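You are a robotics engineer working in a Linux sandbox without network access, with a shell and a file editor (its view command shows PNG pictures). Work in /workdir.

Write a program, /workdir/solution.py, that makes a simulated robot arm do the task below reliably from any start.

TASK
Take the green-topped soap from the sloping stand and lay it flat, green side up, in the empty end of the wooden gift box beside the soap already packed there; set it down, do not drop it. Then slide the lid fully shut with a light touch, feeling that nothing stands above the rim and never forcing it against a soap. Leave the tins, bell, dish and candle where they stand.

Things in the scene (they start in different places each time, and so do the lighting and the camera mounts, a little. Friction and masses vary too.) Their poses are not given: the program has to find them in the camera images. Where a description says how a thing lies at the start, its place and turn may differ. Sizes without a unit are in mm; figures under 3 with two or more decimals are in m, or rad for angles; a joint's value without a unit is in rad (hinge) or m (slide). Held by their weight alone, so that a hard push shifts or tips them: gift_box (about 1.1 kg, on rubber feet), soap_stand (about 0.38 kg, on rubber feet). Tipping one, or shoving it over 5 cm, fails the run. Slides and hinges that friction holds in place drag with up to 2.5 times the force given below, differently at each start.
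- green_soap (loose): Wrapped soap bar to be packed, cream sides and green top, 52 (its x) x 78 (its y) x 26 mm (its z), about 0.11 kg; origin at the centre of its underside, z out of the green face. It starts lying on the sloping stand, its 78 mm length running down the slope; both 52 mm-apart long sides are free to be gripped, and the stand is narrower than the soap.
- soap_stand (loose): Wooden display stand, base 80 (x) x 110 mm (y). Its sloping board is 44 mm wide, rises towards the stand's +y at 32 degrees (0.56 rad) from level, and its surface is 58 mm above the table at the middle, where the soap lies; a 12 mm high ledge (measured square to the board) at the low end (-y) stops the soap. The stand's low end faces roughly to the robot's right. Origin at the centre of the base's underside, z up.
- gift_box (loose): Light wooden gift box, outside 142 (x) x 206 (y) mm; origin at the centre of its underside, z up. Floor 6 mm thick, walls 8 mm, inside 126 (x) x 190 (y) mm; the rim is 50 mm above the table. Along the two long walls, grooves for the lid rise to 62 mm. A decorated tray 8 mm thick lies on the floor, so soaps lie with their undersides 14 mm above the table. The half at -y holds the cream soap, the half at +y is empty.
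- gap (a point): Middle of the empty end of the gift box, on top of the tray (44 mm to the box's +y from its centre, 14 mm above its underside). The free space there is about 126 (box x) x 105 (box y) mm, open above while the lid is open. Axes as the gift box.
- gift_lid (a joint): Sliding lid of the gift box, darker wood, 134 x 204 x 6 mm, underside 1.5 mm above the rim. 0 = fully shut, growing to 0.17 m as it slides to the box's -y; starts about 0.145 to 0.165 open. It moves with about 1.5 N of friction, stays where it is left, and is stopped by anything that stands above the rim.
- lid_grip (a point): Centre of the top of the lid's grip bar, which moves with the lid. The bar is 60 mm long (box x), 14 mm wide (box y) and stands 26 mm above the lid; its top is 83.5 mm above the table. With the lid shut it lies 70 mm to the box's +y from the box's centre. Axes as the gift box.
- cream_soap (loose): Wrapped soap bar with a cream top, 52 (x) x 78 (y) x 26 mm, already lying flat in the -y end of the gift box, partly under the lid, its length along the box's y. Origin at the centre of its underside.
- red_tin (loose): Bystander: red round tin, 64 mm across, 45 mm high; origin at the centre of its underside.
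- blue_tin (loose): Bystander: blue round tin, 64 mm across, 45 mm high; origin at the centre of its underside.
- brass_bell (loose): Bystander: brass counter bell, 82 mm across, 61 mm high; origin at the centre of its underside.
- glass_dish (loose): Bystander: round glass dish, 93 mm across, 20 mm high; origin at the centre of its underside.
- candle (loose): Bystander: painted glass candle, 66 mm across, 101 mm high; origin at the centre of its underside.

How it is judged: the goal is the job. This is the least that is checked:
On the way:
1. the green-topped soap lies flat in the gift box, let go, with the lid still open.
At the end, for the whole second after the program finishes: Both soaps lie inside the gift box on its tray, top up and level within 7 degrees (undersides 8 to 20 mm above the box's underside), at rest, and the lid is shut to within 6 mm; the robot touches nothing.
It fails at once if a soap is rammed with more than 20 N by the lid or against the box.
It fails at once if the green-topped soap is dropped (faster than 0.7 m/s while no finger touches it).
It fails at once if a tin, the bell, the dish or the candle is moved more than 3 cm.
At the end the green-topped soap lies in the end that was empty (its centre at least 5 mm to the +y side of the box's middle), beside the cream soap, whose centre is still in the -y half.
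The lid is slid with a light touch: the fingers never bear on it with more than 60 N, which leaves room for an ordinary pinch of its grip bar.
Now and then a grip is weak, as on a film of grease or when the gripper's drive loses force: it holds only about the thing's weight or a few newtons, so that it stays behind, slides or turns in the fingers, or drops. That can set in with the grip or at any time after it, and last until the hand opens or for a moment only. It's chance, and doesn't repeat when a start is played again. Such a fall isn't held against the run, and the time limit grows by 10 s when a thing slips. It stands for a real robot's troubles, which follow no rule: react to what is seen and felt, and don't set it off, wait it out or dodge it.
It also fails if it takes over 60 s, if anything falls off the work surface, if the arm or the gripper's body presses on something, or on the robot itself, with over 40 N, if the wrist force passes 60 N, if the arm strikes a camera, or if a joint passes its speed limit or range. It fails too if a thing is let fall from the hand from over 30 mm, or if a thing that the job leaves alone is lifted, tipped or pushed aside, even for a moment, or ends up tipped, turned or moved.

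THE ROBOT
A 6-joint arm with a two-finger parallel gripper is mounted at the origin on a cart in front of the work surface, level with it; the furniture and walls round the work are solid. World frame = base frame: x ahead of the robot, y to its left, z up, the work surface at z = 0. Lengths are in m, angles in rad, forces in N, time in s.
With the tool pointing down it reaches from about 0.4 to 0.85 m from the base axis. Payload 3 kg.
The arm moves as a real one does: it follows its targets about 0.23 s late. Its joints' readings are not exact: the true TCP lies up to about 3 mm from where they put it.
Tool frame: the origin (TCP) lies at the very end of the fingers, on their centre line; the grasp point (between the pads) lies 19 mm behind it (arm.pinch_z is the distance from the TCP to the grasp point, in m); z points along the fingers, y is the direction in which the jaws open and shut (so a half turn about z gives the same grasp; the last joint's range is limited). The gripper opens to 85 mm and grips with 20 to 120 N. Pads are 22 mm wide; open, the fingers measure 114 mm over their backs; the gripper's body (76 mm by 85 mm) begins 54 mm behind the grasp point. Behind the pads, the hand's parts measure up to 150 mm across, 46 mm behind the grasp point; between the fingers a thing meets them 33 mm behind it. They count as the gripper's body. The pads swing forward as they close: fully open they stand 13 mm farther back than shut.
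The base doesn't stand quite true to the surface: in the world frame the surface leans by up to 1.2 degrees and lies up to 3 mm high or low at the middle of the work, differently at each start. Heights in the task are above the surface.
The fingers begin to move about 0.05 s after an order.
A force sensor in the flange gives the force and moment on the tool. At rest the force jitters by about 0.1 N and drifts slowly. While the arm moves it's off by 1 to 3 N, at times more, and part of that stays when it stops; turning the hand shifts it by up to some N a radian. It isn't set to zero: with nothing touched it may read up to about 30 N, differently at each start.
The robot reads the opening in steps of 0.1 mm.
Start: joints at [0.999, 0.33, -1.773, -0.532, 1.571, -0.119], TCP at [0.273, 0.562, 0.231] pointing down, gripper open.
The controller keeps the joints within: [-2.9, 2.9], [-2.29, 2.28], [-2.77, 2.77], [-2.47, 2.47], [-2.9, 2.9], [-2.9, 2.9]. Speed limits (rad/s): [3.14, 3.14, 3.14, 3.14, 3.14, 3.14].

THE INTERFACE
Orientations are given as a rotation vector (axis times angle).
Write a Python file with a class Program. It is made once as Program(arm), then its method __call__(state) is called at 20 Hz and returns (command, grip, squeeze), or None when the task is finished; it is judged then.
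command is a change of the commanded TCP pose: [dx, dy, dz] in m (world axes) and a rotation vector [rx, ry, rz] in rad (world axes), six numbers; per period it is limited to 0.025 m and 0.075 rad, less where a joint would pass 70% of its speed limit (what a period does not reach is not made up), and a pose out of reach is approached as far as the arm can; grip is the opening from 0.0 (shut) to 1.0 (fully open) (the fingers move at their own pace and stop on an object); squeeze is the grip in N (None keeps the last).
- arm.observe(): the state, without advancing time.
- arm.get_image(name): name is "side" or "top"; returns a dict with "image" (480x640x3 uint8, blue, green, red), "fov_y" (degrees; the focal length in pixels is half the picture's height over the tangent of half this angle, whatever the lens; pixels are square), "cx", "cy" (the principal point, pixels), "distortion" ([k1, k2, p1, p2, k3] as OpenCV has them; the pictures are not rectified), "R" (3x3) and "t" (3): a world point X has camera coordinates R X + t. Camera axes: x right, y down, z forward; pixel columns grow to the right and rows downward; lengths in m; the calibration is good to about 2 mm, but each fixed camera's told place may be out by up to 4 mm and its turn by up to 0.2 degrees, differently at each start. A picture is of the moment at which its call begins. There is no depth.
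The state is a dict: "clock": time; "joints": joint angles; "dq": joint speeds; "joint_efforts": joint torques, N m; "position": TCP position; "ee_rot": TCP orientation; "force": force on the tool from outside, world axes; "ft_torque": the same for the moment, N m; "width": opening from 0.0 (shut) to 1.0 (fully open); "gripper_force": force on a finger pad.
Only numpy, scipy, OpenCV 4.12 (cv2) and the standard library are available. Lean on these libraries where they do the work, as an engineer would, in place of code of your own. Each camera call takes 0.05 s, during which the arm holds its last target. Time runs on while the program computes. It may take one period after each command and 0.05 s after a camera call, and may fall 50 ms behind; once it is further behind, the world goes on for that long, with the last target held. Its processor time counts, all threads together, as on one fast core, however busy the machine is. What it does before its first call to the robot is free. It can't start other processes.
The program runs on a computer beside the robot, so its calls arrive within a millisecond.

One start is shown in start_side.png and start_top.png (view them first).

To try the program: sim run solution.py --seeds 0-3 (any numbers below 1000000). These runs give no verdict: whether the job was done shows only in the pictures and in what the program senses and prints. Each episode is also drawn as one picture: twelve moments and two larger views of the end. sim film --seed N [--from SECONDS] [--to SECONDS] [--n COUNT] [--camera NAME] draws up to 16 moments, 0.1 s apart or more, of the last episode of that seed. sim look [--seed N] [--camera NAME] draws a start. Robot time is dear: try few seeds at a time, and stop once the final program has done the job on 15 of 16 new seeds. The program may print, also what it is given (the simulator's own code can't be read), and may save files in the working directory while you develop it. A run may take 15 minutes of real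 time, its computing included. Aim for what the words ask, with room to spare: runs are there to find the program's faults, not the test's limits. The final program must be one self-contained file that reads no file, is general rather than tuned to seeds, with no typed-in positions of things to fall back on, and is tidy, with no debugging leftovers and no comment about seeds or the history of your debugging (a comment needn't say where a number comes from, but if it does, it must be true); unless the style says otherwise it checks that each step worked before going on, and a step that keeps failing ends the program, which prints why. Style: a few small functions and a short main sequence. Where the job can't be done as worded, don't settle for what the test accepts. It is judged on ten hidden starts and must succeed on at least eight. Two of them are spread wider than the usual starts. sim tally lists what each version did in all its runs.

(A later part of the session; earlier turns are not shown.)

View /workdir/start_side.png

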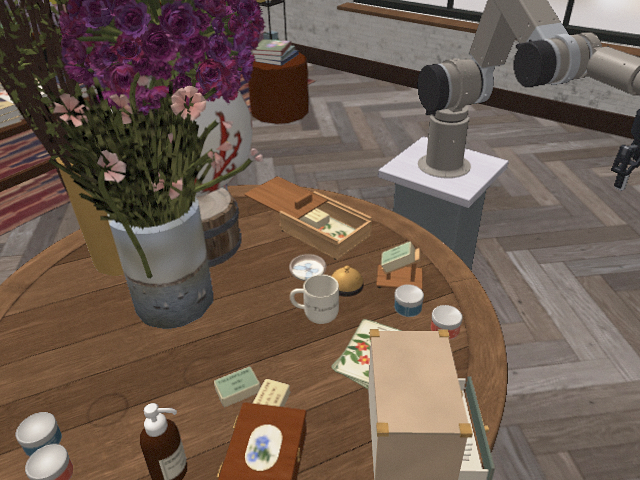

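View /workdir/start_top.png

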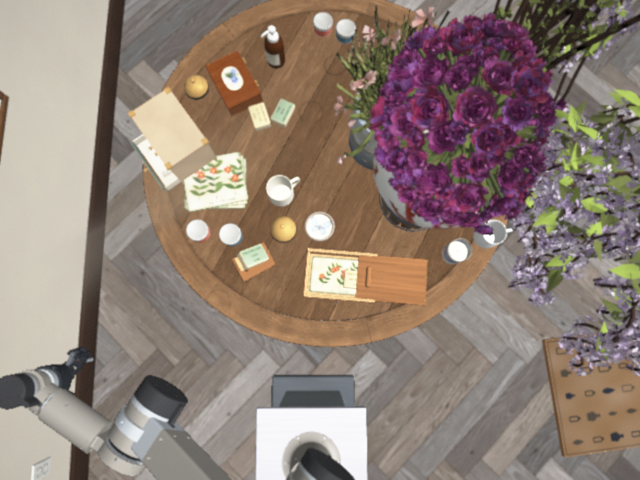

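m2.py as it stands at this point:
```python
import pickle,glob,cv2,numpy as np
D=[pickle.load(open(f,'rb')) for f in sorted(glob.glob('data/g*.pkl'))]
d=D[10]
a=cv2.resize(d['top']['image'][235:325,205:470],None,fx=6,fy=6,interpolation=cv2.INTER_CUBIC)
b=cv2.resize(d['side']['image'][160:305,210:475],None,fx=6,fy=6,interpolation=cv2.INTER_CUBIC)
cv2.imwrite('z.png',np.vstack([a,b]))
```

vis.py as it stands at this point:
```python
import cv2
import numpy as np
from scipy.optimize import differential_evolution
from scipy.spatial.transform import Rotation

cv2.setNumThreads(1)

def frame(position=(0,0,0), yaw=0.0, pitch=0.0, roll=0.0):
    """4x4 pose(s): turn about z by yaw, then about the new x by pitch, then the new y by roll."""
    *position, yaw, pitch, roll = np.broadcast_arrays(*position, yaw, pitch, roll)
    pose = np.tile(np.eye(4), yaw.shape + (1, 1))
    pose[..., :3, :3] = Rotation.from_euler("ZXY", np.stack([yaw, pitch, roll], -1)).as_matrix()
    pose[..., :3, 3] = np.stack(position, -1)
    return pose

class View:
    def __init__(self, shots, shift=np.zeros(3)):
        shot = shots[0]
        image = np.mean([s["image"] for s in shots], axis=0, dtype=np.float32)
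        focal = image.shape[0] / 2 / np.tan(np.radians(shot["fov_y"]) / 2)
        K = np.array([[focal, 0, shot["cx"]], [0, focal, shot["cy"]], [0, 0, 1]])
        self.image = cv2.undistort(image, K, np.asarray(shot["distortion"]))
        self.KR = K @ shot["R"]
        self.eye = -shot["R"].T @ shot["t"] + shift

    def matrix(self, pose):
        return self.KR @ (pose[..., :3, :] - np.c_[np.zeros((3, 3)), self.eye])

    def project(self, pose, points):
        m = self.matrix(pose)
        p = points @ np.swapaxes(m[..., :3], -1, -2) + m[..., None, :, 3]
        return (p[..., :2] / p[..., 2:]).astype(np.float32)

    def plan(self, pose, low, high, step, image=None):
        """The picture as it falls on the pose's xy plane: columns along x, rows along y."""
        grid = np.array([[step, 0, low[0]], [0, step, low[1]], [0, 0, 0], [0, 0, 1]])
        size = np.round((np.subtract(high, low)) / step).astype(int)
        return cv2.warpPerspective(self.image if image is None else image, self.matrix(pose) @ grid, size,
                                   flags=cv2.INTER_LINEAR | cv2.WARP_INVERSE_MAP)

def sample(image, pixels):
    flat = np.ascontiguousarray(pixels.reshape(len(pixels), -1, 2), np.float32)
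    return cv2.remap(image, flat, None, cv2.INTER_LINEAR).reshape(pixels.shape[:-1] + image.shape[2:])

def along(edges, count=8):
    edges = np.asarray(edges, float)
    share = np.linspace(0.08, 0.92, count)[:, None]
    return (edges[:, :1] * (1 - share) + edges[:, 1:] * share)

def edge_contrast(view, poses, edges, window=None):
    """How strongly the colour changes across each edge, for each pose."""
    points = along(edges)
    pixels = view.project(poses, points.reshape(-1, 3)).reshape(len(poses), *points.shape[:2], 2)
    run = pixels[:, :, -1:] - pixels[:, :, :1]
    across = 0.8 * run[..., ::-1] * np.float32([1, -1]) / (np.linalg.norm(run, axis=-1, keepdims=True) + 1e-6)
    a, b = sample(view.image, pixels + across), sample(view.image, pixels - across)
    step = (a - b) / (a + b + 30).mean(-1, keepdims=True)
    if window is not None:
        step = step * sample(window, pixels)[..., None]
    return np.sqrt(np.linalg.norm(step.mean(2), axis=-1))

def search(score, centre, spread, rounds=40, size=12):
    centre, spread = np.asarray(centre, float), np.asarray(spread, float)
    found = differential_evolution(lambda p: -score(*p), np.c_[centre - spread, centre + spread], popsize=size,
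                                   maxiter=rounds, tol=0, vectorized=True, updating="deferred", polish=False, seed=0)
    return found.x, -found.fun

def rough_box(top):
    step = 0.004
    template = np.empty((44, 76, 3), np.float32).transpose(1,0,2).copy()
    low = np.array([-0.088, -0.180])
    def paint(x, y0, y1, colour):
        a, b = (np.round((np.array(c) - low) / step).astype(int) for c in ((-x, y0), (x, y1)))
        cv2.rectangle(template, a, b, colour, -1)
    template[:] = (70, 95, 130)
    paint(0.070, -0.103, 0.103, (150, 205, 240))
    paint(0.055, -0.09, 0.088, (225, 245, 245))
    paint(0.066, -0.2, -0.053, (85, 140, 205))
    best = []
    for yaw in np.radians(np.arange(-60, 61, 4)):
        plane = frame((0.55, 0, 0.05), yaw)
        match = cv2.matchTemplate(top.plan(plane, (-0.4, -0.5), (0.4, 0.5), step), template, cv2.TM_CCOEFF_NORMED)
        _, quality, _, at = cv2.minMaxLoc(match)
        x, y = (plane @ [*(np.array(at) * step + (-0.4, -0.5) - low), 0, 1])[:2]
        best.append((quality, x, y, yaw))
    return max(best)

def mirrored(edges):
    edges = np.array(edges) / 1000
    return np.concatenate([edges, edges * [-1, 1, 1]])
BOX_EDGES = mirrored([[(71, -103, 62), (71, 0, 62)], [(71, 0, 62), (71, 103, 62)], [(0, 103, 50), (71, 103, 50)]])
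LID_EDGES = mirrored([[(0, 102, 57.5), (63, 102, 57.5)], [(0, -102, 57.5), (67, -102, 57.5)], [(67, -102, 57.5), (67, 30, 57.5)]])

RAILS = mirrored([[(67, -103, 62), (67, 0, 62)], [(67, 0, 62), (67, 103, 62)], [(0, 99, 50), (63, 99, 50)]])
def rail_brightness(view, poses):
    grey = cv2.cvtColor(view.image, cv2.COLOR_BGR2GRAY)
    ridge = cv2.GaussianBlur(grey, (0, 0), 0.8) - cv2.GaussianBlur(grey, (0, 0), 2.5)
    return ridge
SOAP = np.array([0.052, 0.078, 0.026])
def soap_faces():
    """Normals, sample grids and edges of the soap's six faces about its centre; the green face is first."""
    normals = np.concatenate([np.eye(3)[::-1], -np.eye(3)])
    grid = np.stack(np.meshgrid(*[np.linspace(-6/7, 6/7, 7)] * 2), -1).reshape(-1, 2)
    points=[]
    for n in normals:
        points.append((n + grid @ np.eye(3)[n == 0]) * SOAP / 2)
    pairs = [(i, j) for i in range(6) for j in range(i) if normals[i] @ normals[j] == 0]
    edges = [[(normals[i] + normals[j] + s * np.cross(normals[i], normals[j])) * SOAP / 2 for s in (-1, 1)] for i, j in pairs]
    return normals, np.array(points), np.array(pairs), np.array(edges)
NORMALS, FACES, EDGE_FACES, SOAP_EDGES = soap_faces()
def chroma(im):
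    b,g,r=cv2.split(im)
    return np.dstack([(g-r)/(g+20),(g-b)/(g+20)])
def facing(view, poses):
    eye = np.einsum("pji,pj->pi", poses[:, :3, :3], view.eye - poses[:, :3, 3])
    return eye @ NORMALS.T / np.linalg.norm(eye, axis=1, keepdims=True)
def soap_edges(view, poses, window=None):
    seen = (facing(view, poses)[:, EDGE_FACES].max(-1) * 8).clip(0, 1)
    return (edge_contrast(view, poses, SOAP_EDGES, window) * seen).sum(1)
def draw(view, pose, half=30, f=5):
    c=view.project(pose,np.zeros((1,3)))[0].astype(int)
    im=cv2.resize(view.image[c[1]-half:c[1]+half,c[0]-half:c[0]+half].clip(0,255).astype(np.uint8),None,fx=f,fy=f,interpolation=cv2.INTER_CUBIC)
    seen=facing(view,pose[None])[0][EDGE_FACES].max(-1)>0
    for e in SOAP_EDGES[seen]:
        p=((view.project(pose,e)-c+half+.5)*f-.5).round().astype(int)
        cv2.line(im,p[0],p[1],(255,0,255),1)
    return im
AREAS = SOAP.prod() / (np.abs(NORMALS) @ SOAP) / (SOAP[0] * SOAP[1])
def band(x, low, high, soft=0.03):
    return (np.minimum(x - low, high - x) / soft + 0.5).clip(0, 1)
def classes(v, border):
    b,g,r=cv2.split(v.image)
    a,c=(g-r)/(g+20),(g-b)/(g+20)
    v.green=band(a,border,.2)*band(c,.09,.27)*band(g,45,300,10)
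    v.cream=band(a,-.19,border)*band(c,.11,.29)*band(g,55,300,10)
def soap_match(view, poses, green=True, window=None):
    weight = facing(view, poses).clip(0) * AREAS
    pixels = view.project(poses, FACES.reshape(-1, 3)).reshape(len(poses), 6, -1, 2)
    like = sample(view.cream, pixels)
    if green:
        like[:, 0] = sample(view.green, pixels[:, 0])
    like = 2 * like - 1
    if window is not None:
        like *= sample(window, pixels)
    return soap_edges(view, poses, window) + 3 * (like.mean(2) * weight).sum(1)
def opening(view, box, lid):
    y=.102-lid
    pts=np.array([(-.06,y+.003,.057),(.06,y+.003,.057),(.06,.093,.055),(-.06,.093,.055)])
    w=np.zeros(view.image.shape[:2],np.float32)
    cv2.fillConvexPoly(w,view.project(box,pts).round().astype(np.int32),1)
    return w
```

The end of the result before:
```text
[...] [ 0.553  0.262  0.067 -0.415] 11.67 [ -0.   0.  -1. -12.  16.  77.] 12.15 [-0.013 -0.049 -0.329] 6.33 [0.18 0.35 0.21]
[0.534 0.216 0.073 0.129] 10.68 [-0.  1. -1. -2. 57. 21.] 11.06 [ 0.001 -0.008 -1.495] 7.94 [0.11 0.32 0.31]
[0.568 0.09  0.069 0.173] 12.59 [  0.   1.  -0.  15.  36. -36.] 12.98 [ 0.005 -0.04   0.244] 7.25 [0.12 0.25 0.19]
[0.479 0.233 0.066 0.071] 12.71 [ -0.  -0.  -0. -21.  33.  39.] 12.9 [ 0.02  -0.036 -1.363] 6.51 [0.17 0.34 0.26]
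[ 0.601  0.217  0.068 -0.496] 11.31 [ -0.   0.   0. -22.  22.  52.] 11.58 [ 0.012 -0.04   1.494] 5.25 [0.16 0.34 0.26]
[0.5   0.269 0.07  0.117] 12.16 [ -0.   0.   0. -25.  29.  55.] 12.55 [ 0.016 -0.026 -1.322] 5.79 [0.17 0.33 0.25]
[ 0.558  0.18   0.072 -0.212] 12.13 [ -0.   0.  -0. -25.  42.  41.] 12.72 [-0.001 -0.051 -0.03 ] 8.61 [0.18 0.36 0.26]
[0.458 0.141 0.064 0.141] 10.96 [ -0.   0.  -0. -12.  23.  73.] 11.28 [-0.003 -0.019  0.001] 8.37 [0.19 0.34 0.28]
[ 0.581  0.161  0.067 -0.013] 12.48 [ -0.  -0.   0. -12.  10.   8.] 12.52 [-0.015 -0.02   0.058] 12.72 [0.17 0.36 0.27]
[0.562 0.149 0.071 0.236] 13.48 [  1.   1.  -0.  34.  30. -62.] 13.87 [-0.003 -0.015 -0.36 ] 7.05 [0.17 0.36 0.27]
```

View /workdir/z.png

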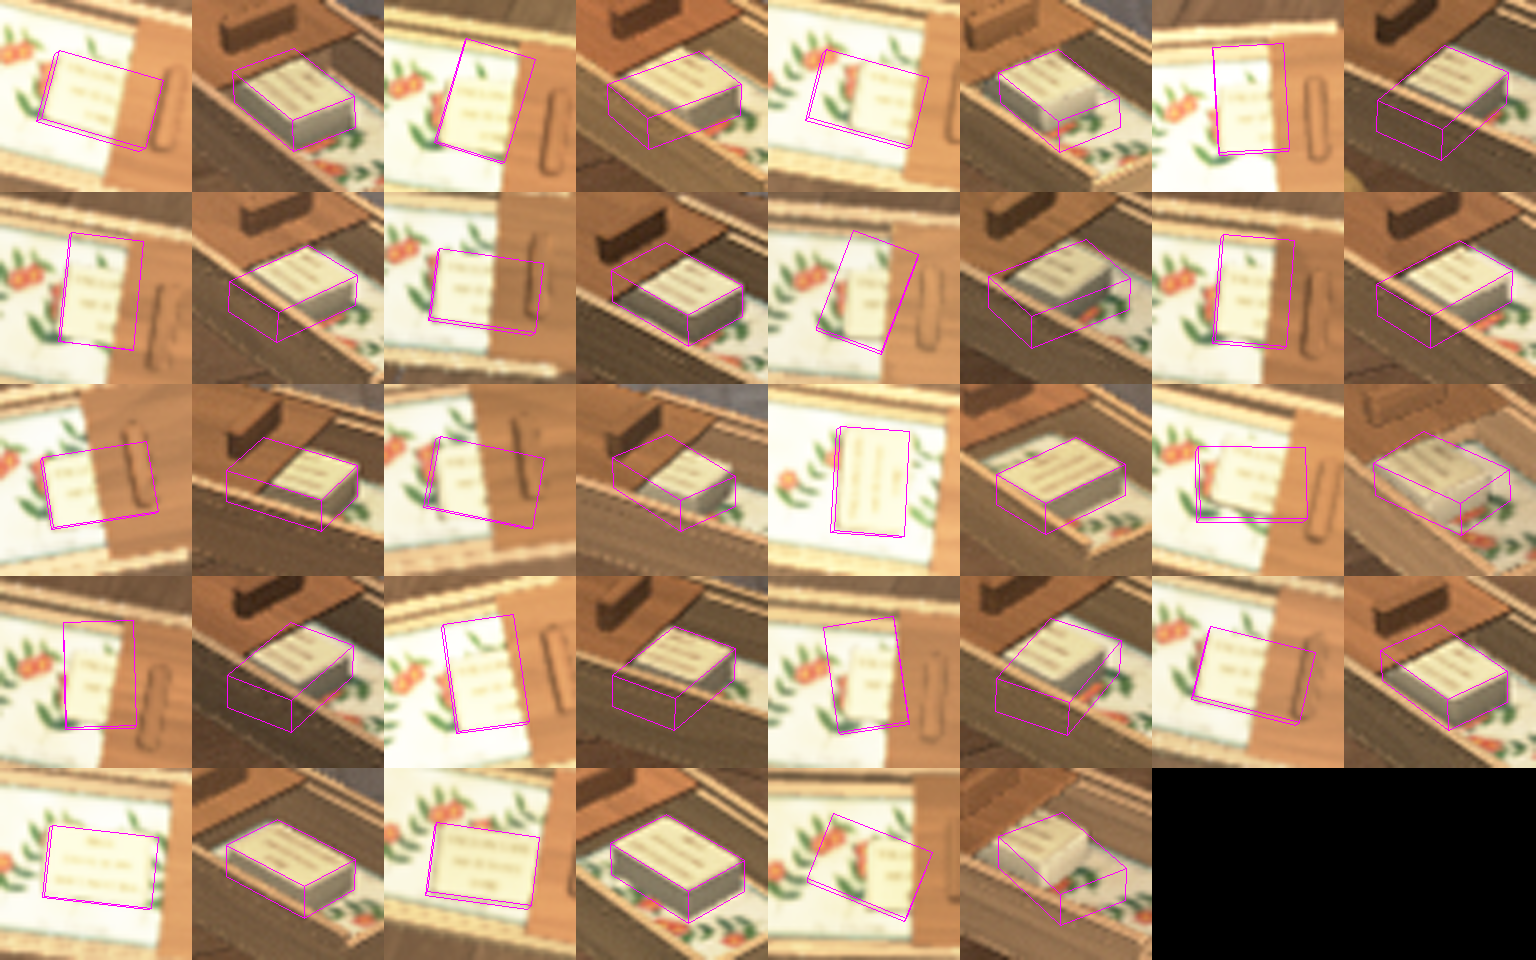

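```bash
cd /workdir; cat > t5.py <<'E'
import pickle,glob,time
from vis import *
np.set_printoptions(suppress=True,linewidth=200)
D=[pickle.load(open(f,'rb')) for f in sorted(glob.glob('data/g*.pkl'))]
R=[]
for d in D:
    top,side=[View([d[n],d[n+'2']]) for n in('top','side')]
    q,x,y,yaw=rough_box(top)
    p,s=search(lambda x,y,yaw,o: edge_contrast(top,frame((x,y,0),yaw),BOX_EDGES).sum(1)+edge_contrast(top,frame((x,y,0),yaw)@frame((0,-o,0)),LID_EDGES).sum(1),(x,y,yaw,.155),(.007,.007,.06,.025))
    box=frame((p[0],p[1],0),p[2])
    im=top.plan(box@frame((0,0,.04)),(-.05,-.07),(.05,.08),.001)
    b,g,r=cv2.split(im); a,c=(g-r)/(g+20),(g-b)/(g+20)
    tray=np.percentile(c[np.abs(a)<.03],20)
    m=((c>tray+.035)&(a>-.09)&(a<.012)).astype(np.uint8)
    m2=cv2.morphologyEx(m,cv2.MORPH_OPEN,cv2.getStructuringElement(cv2.MORPH_ELLIPSE,(15,15)),borderValue=0)
    ys,xs=np.nonzero(m2); print(round(tray,3),len(ys),ys.max()-70 if len(ys) else None,xs.mean()-50)
    R.append(np.hstack([im,np.dstack([(c-tray)*1500+50]*3),np.dstack([m*100+m2*155]*3)]))
cv2.imwrite('z.png',cv2.resize(np.vstack([np.hstack(R[i:i+4]) for i in range(0,20,4)]).clip(0,255),None,fx=1.5,fy=1.5))
E
python3 t5.py
```

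View /workdir/z.png

```text
0.043 3029 -9 0.25288874215912927
0.055 2512 -13 5.464570063694268
0.049 2381 -9 -6.089878202435955
0.017 1993 -12 4.836929252383342
0.073 2025 -11 8.034074074074077
0.061 2177 -10 -12.60587965089573
0.081 1515 -13 1.5650165016501631
0.074 1880 -12 6.01063829787234
0.044 1930 -10 -10.405699481865284
0.066 1837 -7 -11.598258029395751
0.027 4596 21 2.6144473455178385
0.06 2314 -11 7.304235090751945
0.076 1650 -10 7.978181818181817
0.026 2404 -10 -0.3494176372712161
0.067 1604 -12 7.251870324189525
0.07 2379 -9 -3.19924337957125
0.044 4441 28 -1.5260076559333484
0.088 4482 19 -17.92882641677822
0.096 1790 -11 -10.31005586592179
0.063 1745 -10 -4.135816618911171
[ WARN:0@9.705] global loadsave.cpp:1063 imwrite_ Unsupported depth image for selected encoder is fallbacked to CV_8U.
```

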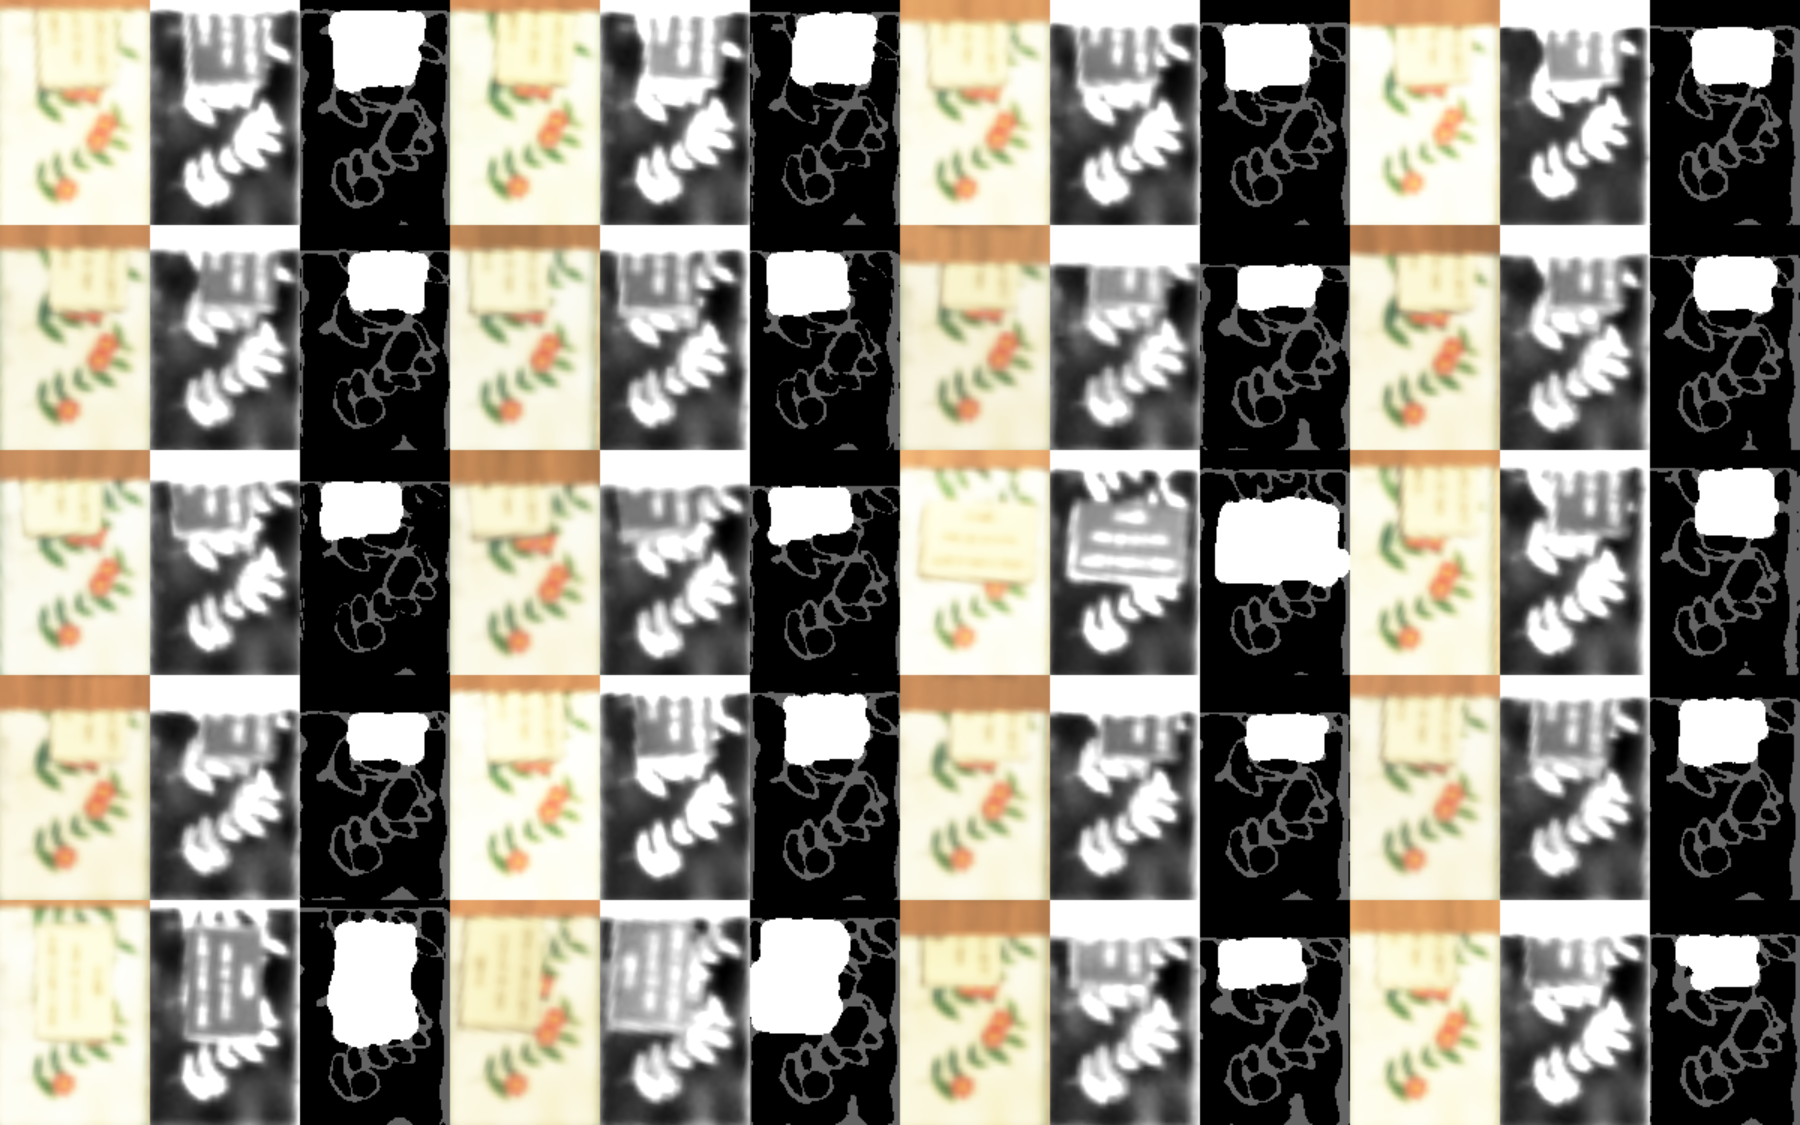

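```bash
cd /workdir; cat > solution.py <<'E'
"""Pack the green-topped soap into the gift box and slide the lid shut.

Poses are 4x4 matrices, lengths are in m. A soap's frame is at its centre, z out of its top.
Things are found by fitting their known shapes to both cameras; every contact is made by feel.
Robot steps are generators that yield one command per control period.
"""
from types import SimpleNamespace

import cv2
import numpy as np
from scipy.optimize import differential_evolution
from scipy.spatial.transform import Rotation

cv2.setNumThreads(1)

PERIOD = 0.05
STROKE = 0.085
TRIES = 4

SOAP = np.array([0.052, 0.078, 0.026])
SLOPE = 0.56
ON_STAND = 0.069        # height of the soap's centre on the stand
ON_TRAY = 0.027         # height of a soap's centre on the tray
GAP_Y = 0.044
END_WALL_Y = 0.095
LID_TOP = 0.0575
BAR_BACK_Y = 0.063      # the grip bar's rear face with the lid shut
HALF_PAD = 0.011
GRASP_DEPTH = 0.009     # TCP below the soap's centre
CARRY_Z = 0.105         # the carried soap's centre: clear of the box, tins and bell
TRAVEL_Z = 0.16         # the empty hand: clear of everything in the work area


class Failure(Exception):
    """The job cannot go on."""


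class Setback(Exception):
    """A step went wrong; look again and retry."""


# ---------------------------------------------------------------- shapes

def frame(position=(0, 0, 0), yaw=0.0, pitch=0.0, roll=0.0):
    """Pose, or stack of poses, turned about z, then the new x, then the new y."""
    *position, yaw, pitch, roll = np.broadcast_arrays(*position, yaw, pitch, roll)
    pose = np.tile(np.eye(4), yaw.shape + (1, 1))
    pose[..., :3, :3] = Rotation.from_euler("ZXY", np.stack([yaw, pitch, roll], -1)).as_matrix()
    pose[..., :3, 3] = np.stack(position, -1)
    return pose


def raised(pose, height):
    """The same pose, at least this high."""
    return frame((0, 0, max(height - pose[2, 3], 0))) @ pose


def tilt(pose):
    return np.arccos(np.clip(pose[2, 2], -1, 1))


def mirrored(lines_mm):
    lines = np.array(lines_mm) / 1000
    return np.concatenate([lines, lines * [-1, 1, 1]])


def along(lines):
    share = np.linspace(0.08, 0.92, 8)[:, None]
    return lines[:, :1] * (1 - share) + lines[:, 1:] * share


def soap_model():
    """Face normals (the top first), points on each face, edges, and the two faces at each edge."""
    normals = np.concatenate([np.eye(3)[::-1], -np.eye(3)])
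    grid = np.mgrid[-3:4, -3:4].reshape(2, -1).T / 3.5
    faces = [n + grid @ np.eye(3)[n == 0] for n in normals]
    pairs = [(i, j) for i in range(6) for j in range(i) if normals[i] @ normals[j] == 0]
    edges = [[a + b + end * np.cross(a, b) for end in (-1, 1)] for a, b in normals[pairs]]
    return normals, faces * SOAP / 2, edges * SOAP / 2, np.array(pairs)


NORMALS, FACES, SOAP_EDGES, EDGE_FACES = soap_model()
FACE_AREAS = SOAP[2] / (np.abs(NORMALS) @ SOAP)
BOX_EDGES = mirrored([[(71, -103, 62), (71, 0, 62)], [(71, 0, 62), (71, 103, 62)],
                      [(0, 103, 50), (71, 103, 50)]])
WALL_TOPS = mirrored([[(67, -103, 62), (67, 0, 62)], [(67, 0, 62), (67, 103, 62)],
                      [(0, 99, 50), (63, 99, 50)]])
LID_EDGES = mirrored([[(0, 102, 57.5), (63, 102, 57.5)], [(0, -102, 57.5), (67, -102, 57.5)]])
TOOL_DOWN = frame(yaw=np.pi / 2, pitch=np.pi)       # fingers along -z, jaws along x
GRASP = frame((0, 0, -GRASP_DEPTH)) @ TOOL_DOWN     # the tool in the soap's frame


# ---------------------------------------------------------------- vision

def hues(image):
    """Greenness and yellowness, both independent of brightness."""
    blue, green, red = cv2.split(image)
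    return (green - red) / (green + 20), (green - blue) / (green + 20)


def band(value, low, high, softness=0.03):
    return (np.minimum(value - low, high - value) / softness + 0.5).clip(0, 1)


def sample(image, pixels):
    flat = np.ascontiguousarray(pixels.reshape(len(pixels), -1, 2), np.float32)
    return cv2.remap(image, flat, None, cv2.INTER_LINEAR).reshape(pixels.shape[:-1] + image.shape[2:])


class View:
    """One undistorted picture with its camera, and where it shows the soap's two colours."""

    GREEN_FROM = {"top": 0.025, "side": -0.025}

    def __init__(self, arm, name, shift=(0, 0, 0)):
        shot = arm.get_image(name)
        focal = shot["image"].shape[0] / 2 / np.tan(np.radians(shot["fov_y"]) / 2)
        lens = np.array([[focal, 0, shot["cx"]], [0, focal, shot["cy"]], [0, 0, 1]])
        self.image = cv2.undistort(shot["image"].astype(np.float32), lens, np.asarray(shot["distortion"]))
        self.rays = lens @ shot["R"]
        self.eye = -shot["R"].T @ shot["t"] + shift
        greenness, yellowness = hues(self.image)
        lit = band(self.image[..., 1], 45, 300, 10)
        self.green = lit * band(greenness, self.GREEN_FROM[name], 0.2) * band(yellowness, 0.09, 0.27)
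        self.cream = lit * band(greenness, -0.19, self.GREEN_FROM[name]) * band(yellowness, 0.11, 0.29)

    def matrix(self, poses):
        return self.rays @ (poses[..., :3, :] - np.c_[np.zeros((3, 3)), self.eye])

    def project(self, poses, points):
        """Pixels of the points for each of a stack of poses."""
        matrix = self.matrix(poses)
        seen = points.reshape(-1, 3) @ matrix[:, :, :3].transpose(0, 2, 1) + matrix[:, None, :, 3]
        return (seen[..., :2] / seen[..., 2:]).astype(np.float32).reshape(-1, *points.shape[:-1], 2)

    def plan(self, image, pose, low, high, step):
        """The image laid on the pose's xy plane: columns along x, rows along y."""
        grid = np.array([[step, 0, low[0]], [0, step, low[1]], [0, 0, 0], [0, 0, 1]])
        size = np.round(np.subtract(high, low) / step).astype(int)
        return cv2.warpPerspective(image, self.matrix(pose) @ grid, size,
                                   flags=cv2.INTER_LINEAR | cv2.WARP_INVERSE_MAP)

    def contrast(self, poses, edges):
        """How strongly the colour changes across each edge, for each pose."""
        pixels = self.project(poses, along(edges))
        run = pixels[:, :, -1:] - pixels[:, :, :1]
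        across = run[..., ::-1] * np.float32([0.8, -0.8]) / (np.linalg.norm(run, axis=-1, keepdims=True) + 1e-6)
        a, b = sample(self.image, pixels + across), sample(self.image, pixels - across)
        step = (a - b) / (a + b + 30).mean(-1, keepdims=True)
        return np.sqrt(np.linalg.norm(step.mean(2), axis=-1))

    def soap_match(self, poses):
        """How well the green soap's edges and colours fit the picture, for each pose."""
        eye = np.einsum("pji,pj->pi", poses[:, :3, :3], self.eye - poses[:, :3, 3])
        facing = (eye @ NORMALS.T / np.linalg.norm(eye, axis=1, keepdims=True)).clip(0)
        edges = self.contrast(poses, SOAP_EDGES) * (8 * facing[:, EDGE_FACES].max(-1)).clip(0, 1)
        pixels = self.project(poses, FACES)
        colours = sample(self.cream, pixels)
        colours[:, 0] = sample(self.green, pixels[:, 0])
        return edges.sum(1) + 3 * ((2 * colours.mean(2) - 1) * facing * FACE_AREAS).sum(1)


def search(score, centre, spread, rounds=40, size=12):
    """The parameters within centre +- spread that score highest, and their score."""
    bounds = np.c_[np.subtract(centre, spread), np.add(centre, spread)]
    found = differential_evolution(lambda p: -score(*p), bounds, popsize=size, maxiter=rounds, tol=0,
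                                   vectorized=True, updating="deferred", polish=False, seed=0)
    return found.x, -found.fun


def spot_box(top):
    """Rough x, y and yaw of the open box, from matching a sketch of it over the arm's reach."""
    step, corner, low, high = 0.004, np.array([-0.088, -0.18]), (-0.4, -0.5), (0.4, 0.5)
    sketch = np.full((76, 44, 3), (70, 95, 130), np.float32)
    for x, y0, y1, colour in [(0.070, -0.103, 0.103, (150, 205, 240)),      # walls
                              (0.055, -0.090, 0.088, (225, 245, 245)),      # tray
                              (0.066, -0.200, -0.053, (85, 140, 205))]:     # lid
        cv2.rectangle(sketch, *np.round(([(-x, y0), (x, y1)] - corner) / step).astype(int), colour, -1)
    matches = []
    for yaw in np.radians(np.arange(-60, 61, 4)):
        plane = frame((0.55, 0, 0.05), yaw)
        match = cv2.matchTemplate(top.plan(top.image, plane, low, high, step), sketch, cv2.TM_CCOEFF_NORMED)
        _, quality, _, at = cv2.minMaxLoc(match)
        x, y = (plane @ [*(np.array(at) * step + low - corner), 0, 1])[:2]
        matches.append((quality, x, y, yaw))
    quality, *place = max(matches)
    if quality < 0.65:
        raise Failure("the open gift box is not in view")
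    return place


def fit_box(top, place):
    """Exact x, y and yaw of the box near a place, and how far its lid is open."""
    place, _ = search(lambda x, y, yaw: top.contrast(frame((x, y, 0), yaw), BOX_EDGES).sum(1),
                      place, (0.01, 0.01, 0.07), rounds=30, size=20)
    openings = np.arange(-0.004, 0.176, 0.0005)
    lids = frame((*place[:2], 0), place[2]) @ frame((0, -openings, 0))
    return place, openings[top.contrast(lids, LID_EDGES).sum(1).argmax()]


def side_shift(side, box):
    """The shift of the side camera that makes it see the box's bright wall tops where the top one does."""
    grey = cv2.cvtColor(side.image, cv2.COLOR_BGR2GRAY)
    ridges = cv2.GaussianBlur(grey, (0, 0), 0.8) - cv2.GaussianBlur(grey, (0, 0), 2.5)
    offset, _ = search(lambda x, y: sample(ridges, side.project(frame((x, y, 0)) @ box, along(WALL_TOPS))).mean((1, 2)),
                       (0, 0), (0.03, 0.03), rounds=25, size=40)
    return -np.r_[offset, 0]


def find_cream_end(top, box):
    """The cream soap's middle across the box and its reach towards the empty end, as box x and y."""
    low, step = np.array([-0.05, -0.07]), 0.001
    greenness, yellowness = hues(top.plan(top.image, box @ frame((0, 0, 0.04)), low, (0.05, 0.08), step))
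    tray = np.percentile(yellowness[np.abs(greenness) < 0.04], 20)
    mask = (yellowness > tray + 0.035) & (greenness > -0.09) & (greenness < 0.012)
    mask = cv2.morphologyEx(mask.astype(np.uint8), cv2.MORPH_OPEN,
                            cv2.getStructuringElement(cv2.MORPH_ELLIPSE, (19, 19)), borderValue=0)
    count, _, stats, centres = cv2.connectedComponentsWithStats(mask)
    if count == 1:
        return np.array([0, low[1]])
    blob = 1 + stats[1:, cv2.CC_STAT_AREA].argmax()
    return low + step * np.array([centres[blob, 0], stats[blob, cv2.CC_STAT_TOP] + stats[blob, cv2.CC_STAT_HEIGHT]])


def find_soap(top, side, box):
    """The green soap's pose: on its stand, lying flat, or leaning on something."""
    low, step = np.array([0.3, -0.5]), 0.003
    plan = top.plan(top.green, frame((0, 0, 0.06)), low, (0.85, 0.5), step)
    _, cover, _, at = cv2.minMaxLoc(cv2.blur(plan, (15, 15)))
    if cover < 0.55:
        raise Failure("no soap lies green side up within reach")
    x, y = low + step * np.array(at)

    def fit(pose_of, centre, spread, rounds=40):
        found, score = search(lambda *p: top.soap_match(pose_of(*p)) + side.soap_match(pose_of(*p)),
                              centre, spread, rounds)
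        return score, pose_of(*found)

    sloping = fit(lambda x, y, z, yaw: frame((x, y, z), yaw, SLOPE), (x, y, ON_STAND, 0), (0.025, 0.025, 0.012, 1.3))
    flat = fit(lambda x, y, z, yaw: frame((x, y, z), yaw), (x, y, 0.04, 0), (0.025, 0.025, 0.04, 1.7))
    leaning = fit(lambda x, y, z, *turn: frame((x, y, z), *turn), (x, y, 0.05, 0, 0, 0),
                  (0.025, 0.025, 0.04, 1.7, 0.9, 0.9), rounds=70)
    score, pose = max(sloping, flat, key=lambda candidate: candidate[0])
    differs = leaning[1][:3, 2] @ pose[:3, 2] < np.cos(0.15)
    return leaning[1] if differs and leaning[0] > score + 0.5 else pose


def find_held_soap(side, expected):
    """The held soap's pose; between the pads it can only slide in their plane and turn about the jaws' axis."""
    def pose_of(y, z, pitch):
        return expected @ frame((0, y, z), 0, pitch)

    found, _ = search(lambda *p: side.soap_match(pose_of(*p)), (0, -0.005, 0), (0.035, 0.025, 1.3), size=25)
    return pose_of(*found)


def survey(arm, before=None):
    """Find the box and its lid; the arm must be out of the cameras' way."""
    top, side = View(arm, "top"), View(arm, "side")
    place, opening = fit_box(top, before.place if before else spot_box(top))
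    box = frame((*place[:2], 0), place[2])
    shift = before.shift if before else side_shift(side, box)
    side.eye += shift
    return SimpleNamespace(top=top, side=side, place=place, box=box, opening=opening, shift=shift)


def is_packed(soap, box):
    """Whether the soap lies flat on the tray in the end that was empty."""
    local = np.linalg.inv(box) @ soap
    x, y, z = local[:3, 3]
    return abs(x) < 0.045 and 0.012 < y < 0.075 and abs(z - ON_TRAY) < 0.008 and tilt(local) < 0.1


# ---------------------------------------------------------------- motion

class Hand:
    """Smooth, force-watched moves of the tool."""

    def __init__(self, arm):
        self.arm = arm
        self.state = arm.observe()
        self.home = self.pose
        self.target = self.pose
        self.opening, self.squeeze, self.loaded = STROKE, 20.0, False

    @property
    def pose(self):
        pose = frame(self.state["position"])
        pose[:3, :3] = Rotation.from_rotvec(self.state["ee_rot"]).as_matrix()
        return pose

    @property
    def width(self):
        return self.state["width"] * STROKE

    def step(self, goal):
        """Aim at a pose for one period, as far as one period allows."""
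        shift = goal[:3, 3] - self.target[:3, 3]
        turn = Rotation.from_matrix(goal[:3, :3] @ self.target[:3, :3].T).as_rotvec()
        share = 1 / max(1, np.linalg.norm(shift) / 0.025, np.linalg.norm(turn) / 0.075)
        self.target = between(self.target, goal, share)
        self.state = yield share * np.r_[shift, turn], self.opening / STROKE, self.squeeze
        if self.loaded and self.width < SOAP[0] - 0.008:
            self.loaded = False
            raise Setback("the soap slipped out of the fingers")

    def wait(self, seconds):
        """Hold still; returns the mean force felt."""
        forces = []
        for _ in range(round(seconds / PERIOD)):
            yield from self.step(self.target)
            forces.append(self.state["force"])
        return np.mean(forces, axis=0)

    def settle(self):
        for _ in range(20):
            yield from self.step(self.target)
            if np.abs(self.state["dq"]).max() < 0.015:
                break

    def sweep(self, goal, speed=0.35):
        """Lead the target smoothly to a pose, without waiting for the arm to catch up."""
        start = self.target
        distance, angle = separation(start, goal)
        seconds = max(1.57 * distance / speed, 1.57 * angle / 1.3, 1.3 * np.sqrt(distance), 0.2)
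        for phase in np.linspace(0, np.pi, int(seconds / PERIOD) + 2)[1:]:
            yield from self.step(between(start, goal, (1 - np.cos(phase)) / 2))

    def move(self, goal, speed=0.35):
        """Go to a pose and check that the arm got there."""
        for _ in range(3):
            yield from self.sweep(goal, speed)
            yield from self.settle()
            distance, angle = separation(self.pose, goal)
            if distance < 0.002 and angle < 0.015:
                return
            self.target = self.pose
        raise Setback("the arm did not reach its pose")

    def feel(self, goal, speed, limit, zero):
        """Creep to a pose; stop and return True as soon as the force differs from zero by the limit."""
        start = self.target
        steps = max(separation(start, goal)[0] / speed / PERIOD, 1)
        for count in range(1, int(steps) + 7):
            yield from self.step(between(start, goal, min(count / steps, 1)))
            if np.linalg.norm(self.state["force"] - zero) > limit:
                yield from self.step(self.pose)
                return True
        return False

    def jaws(self, opening, squeeze=20.0):
        """Open or close the fingers and wait until they stop."""
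        self.opening, self.squeeze = opening, squeeze
        for _ in range(12):
            before = self.width
            yield from self.wait(0.15)
            if abs(self.width - before) < 0.0003:
                break

    def easiest(self, pose):
        """The pose or its half turn about the fingers, whichever suits the last joint."""
        def wrist(p):
            return np.angle(complex(*p[:2, 0]) / complex(*p[:2, 3]))

        return min(pose, pose @ frame(yaw=np.pi),
                   key=lambda p: abs(wrist(p)) + abs(wrist(p) - wrist(self.target)))

    def park(self):
        """Rise, and go back to where the arm started, out of the cameras' way."""
        yield from self.sweep(raised(self.target, TRAVEL_Z), 0.25)
        self.opening = STROKE
        level = frame(self.home[:3, 3], np.arctan2(self.target[1, 1], self.target[0, 1])) @ TOOL_DOWN
        yield from self.sweep(self.easiest(level), 0.45)
        yield from self.settle()
        self.target = self.pose


def separation(a, b):
    return np.linalg.norm(b[:3, 3] - a[:3, 3]), Rotation.from_matrix(b[:3, :3] @ a[:3, :3].T).magnitude()


def between(a, b, share):
    turn = Rotation.from_matrix(b[:3, :3] @ a[:3, :3].T).as_rotvec()
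    pose = frame(a[:3, 3] + share * (b[:3, 3] - a[:3, 3]))
    pose[:3, :3] = Rotation.from_rotvec(share * turn).as_matrix() @ a[:3, :3]
    return pose


# ---------------------------------------------------------------- the steps of the job

def reach_down(hand, box, x, y, floor):
    """Touch a surface in the box's frame with shut fingers, then hold them a little above it."""
    hand.opening = 0.0
    spot = hand.easiest(box @ frame((x, y, floor)) @ TOOL_DOWN)
    yield from hand.sweep(raised(spot, TRAVEL_Z), 0.45)
    yield from hand.move(frame((0, 0, 0.04)) @ spot)
    zero = yield from hand.wait(0.15)
    if (yield from hand.feel(frame((0, 0, 0.012)) @ spot, 0.035, 5, zero)):
        raise Setback("the fingers met something on their way down")
    if not (yield from hand.feel(frame((0, 0, -0.015)) @ spot, 0.012, 2.5, zero)):
        raise Setback("the fingers found nothing to touch")
    yield from hand.move(frame((0, 0, 0.009)) @ hand.pose)
    return (yield from hand.wait(0.15))


def make_room(hand, box, cream_end):
    """Nudge the cream soap back into its own half."""
    x, y = cream_end
    run_up = 0.012
    zero = yield from reach_down(hand, box, x, y + HALF_PAD + run_up, ON_TRAY - SOAP[2] / 2)
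    push = -box[:3, 1] * (run_up + y + 0.01)
    yield from hand.feel(frame(push) @ hand.target, 0.02, 5, zero)
    yield from hand.sweep(frame(box[:3, 1] * 0.008) @ hand.target)


def pick(hand, soap):
    """Grip the soap's long sides, square to its top, and lift it clear."""
    grasp = hand.easiest(soap @ GRASP)
    hand.opening = STROKE if soap[2, 3] > 0.06 else SOAP[0] + 0.022
    yield from hand.sweep(raised(grasp @ frame((0, 0, -0.08)), TRAVEL_Z), 0.45)
    yield from hand.move(grasp @ frame((0, 0, -0.03)))
    zero = yield from hand.wait(0.15)
    if (yield from hand.feel(grasp, 0.035, 6, zero)):
        yield from hand.sweep(hand.target @ frame((0, 0, -0.004)))
        if separation(hand.target, grasp)[0] > 0.012:
            raise Setback("the fingers met something before they were round the soap")
    yield from hand.jaws(0.0, 50.0)
    if abs(hand.width - SOAP[0]) > 0.005:
        raise Setback("the fingers did not close on the soap's sides")
    hand.loaded = True
    yield from hand.sweep(frame((0, 0, 0.012)) @ hand.target @ frame((0, 0, -0.025)), 0.08)
    yield from hand.sweep(raised(hand.target, CARRY_Z), 0.15)


def place(hand, scene, cream_end):
    """Carry the soap over the gap, see how it sits in the fingers, and lower it until it rests on the tray."""
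    gap_y = np.clip((cream_end[1] + END_WALL_Y) / 2, GAP_Y - 0.002, GAP_Y + 0.004)
    rest = scene.box @ frame((0, gap_y, ON_TRAY))
    tool = hand.easiest(rest @ GRASP)
    over = frame((0, 0, CARRY_Z - ON_TRAY))
    yield from hand.move(over @ tool, 0.2)

    expected = hand.pose @ np.linalg.inv(tool) @ rest
    slip = np.linalg.inv(expected) @ find_held_soap(View(hand.arm, "side", scene.shift), expected)
    print("slip", slip[:3, 3].round(4), tilt(slip))

    yield from hand.move(frame((0, 0, 0.05)) @ tool)
    zero = yield from hand.wait(0.15)
    touched = yield from hand.feel(frame((0, 0, 0.012)) @ tool, 0.02, 3, zero)
    if not touched:
        touched = yield from hand.feel(frame((0, 0, -0.02)) @ tool, 0.008, 2.5, zero)
    print("touch", touched, hand.pose[2, 3] - tool[2, 3])
    hand.loaded = False
    yield from hand.jaws(SOAP[0] + 0.016)


def shut_lid(hand, scene):
    """Push the grip bar from behind with shut fingers until the lid's stop is felt."""
    run_up, last_bit = 0.012, 0.012
    ahead = scene.box[:3, 1]
    zero = yield from reach_down(hand, scene.box, 0, BAR_BACK_Y - scene.opening - HALF_PAD - run_up, LID_TOP)
    shut = frame(ahead * (run_up + scene.opening)) @ hand.target
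    blocked = yield from hand.feel(frame(-ahead * last_bit) @ shut, 0.03, 7, zero)
    if not blocked:
        yield from hand.feel(frame(ahead * last_bit) @ shut, 0.01, 7, zero)
    print("lid", blocked, (hand.pose - shut)[:3, 3] @ ahead)
    yield from hand.sweep(frame(-ahead * 0.008) @ hand.target)


def job(hand):
    scene = survey(hand.arm)
    for _ in range(TRIES):
        soap = find_soap(scene.top, scene.side, scene.box)
        print("soap", hand.state["clock"], (np.linalg.inv(scene.box) @ soap)[:3, 3].round(4), tilt(soap), scene.opening)
        if is_packed(soap, scene.box):
            break
        cream_end = find_cream_end(scene.top, scene.box)
        try:
            if cream_end[1] > 0:
                yield from make_room(hand, scene.box, cream_end)
            else:
                yield from pick(hand, soap)
                yield from place(hand, scene, cream_end)
        except Setback as setback:
            print("Setback:", setback)
            hand.loaded = False
            yield from hand.jaws(SOAP[0] + 0.022)
        yield from hand.park()
        scene = survey(hand.arm, scene)
    else:
        raise Failure("the soap could not be laid in the box")
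    yield from shut_lid(hand, scene)
    yield from hand.park()
    scene = survey(hand.arm, scene)
    print("end", scene.opening)


class Program:
    def __init__(self, arm):
        self.arm = arm
        self.steps = None

    def __call__(self, state):
        try:
            if self.steps is None:
                self.steps = job(Hand(self.arm))
                return next(self.steps)
            return self.steps.send(state)
        except Failure as failure:
            print("Stopped:", failure)
        except StopIteration:
            pass
        return None
E
cat > tail.txt <<'E'

import pickle, time, zlib
_P = Program
class _Arm:
    def __init__(s, arm, log): s.a=arm; s.log=log; s.pinch_z=arm.pinch_z
    def observe(s): return s.a.observe()
    def get_image(s, n):
        d=s.a.get_image(n); s.log['img'].append((n,s.a.observe(),d)); return d
class Program:
    def __init__(s, arm):
        s.log={'img':[],'st':[]}; s.p=_P(_Arm(arm,s.log)); s.name='/workdir/logs/%d.pkl'%time.time_ns()
    def __call__(s, st):
        r=s.p(st); s.log['st'].append((st,r))
        if r is None or len(s.log['st'])%200==0: pickle.dump(s.log,open(s.name,'wb'))
        if r is None: print(s.name, st['clock'])
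        return r
E
mkdir -p logs; cat solution.py tail.txt > dev.py; time sim run dev.py --seeds 0-0
```

```text
seed 0: stopped at 60.00 s: out of time (60.0 s, 2.19 s of it while the program computed)
  peaks (forces smoothed over 0.04 s; joint_speed as a share of its limit): {'wrist_N': 21.14, 'joint_speed': 0.61}
  printed:
    soap 0.0 [-0.1972  0.4073  0.0736] 0.5600000000000004 0.1635
    slip [ 0.     -0.0007 -0.0033] 0.046394079594987946
    touch True 0.0016015642886318196
    soap 18.9 [0.0008 0.0473 0.0314] 0.1809878569349729 0.1635
    slip [-0.     -0.0096 -0.0092] 0.0993178514816947
    touch True 0.011429466253515173
    soap 35.2583 [0.0019 0.0386 0.0326] 0.24112957241323882 0.1635
    slip [ 0.      0.0015 -0.0084] 0.24958963685221572
    touch True 0.014436133581035085
    soap 50.9333 [0.0027 0.0446 0.0326] 0.20836365453454242 0.1635
    slip [ 0.      0.0005 -0.0089] 0.23857038468094172
seed 0 drawn, picture: /workdir/pics/film_21_0.png
1 run

real	2m17.030s
user	0m0.054s
sys	0m0.011s
```

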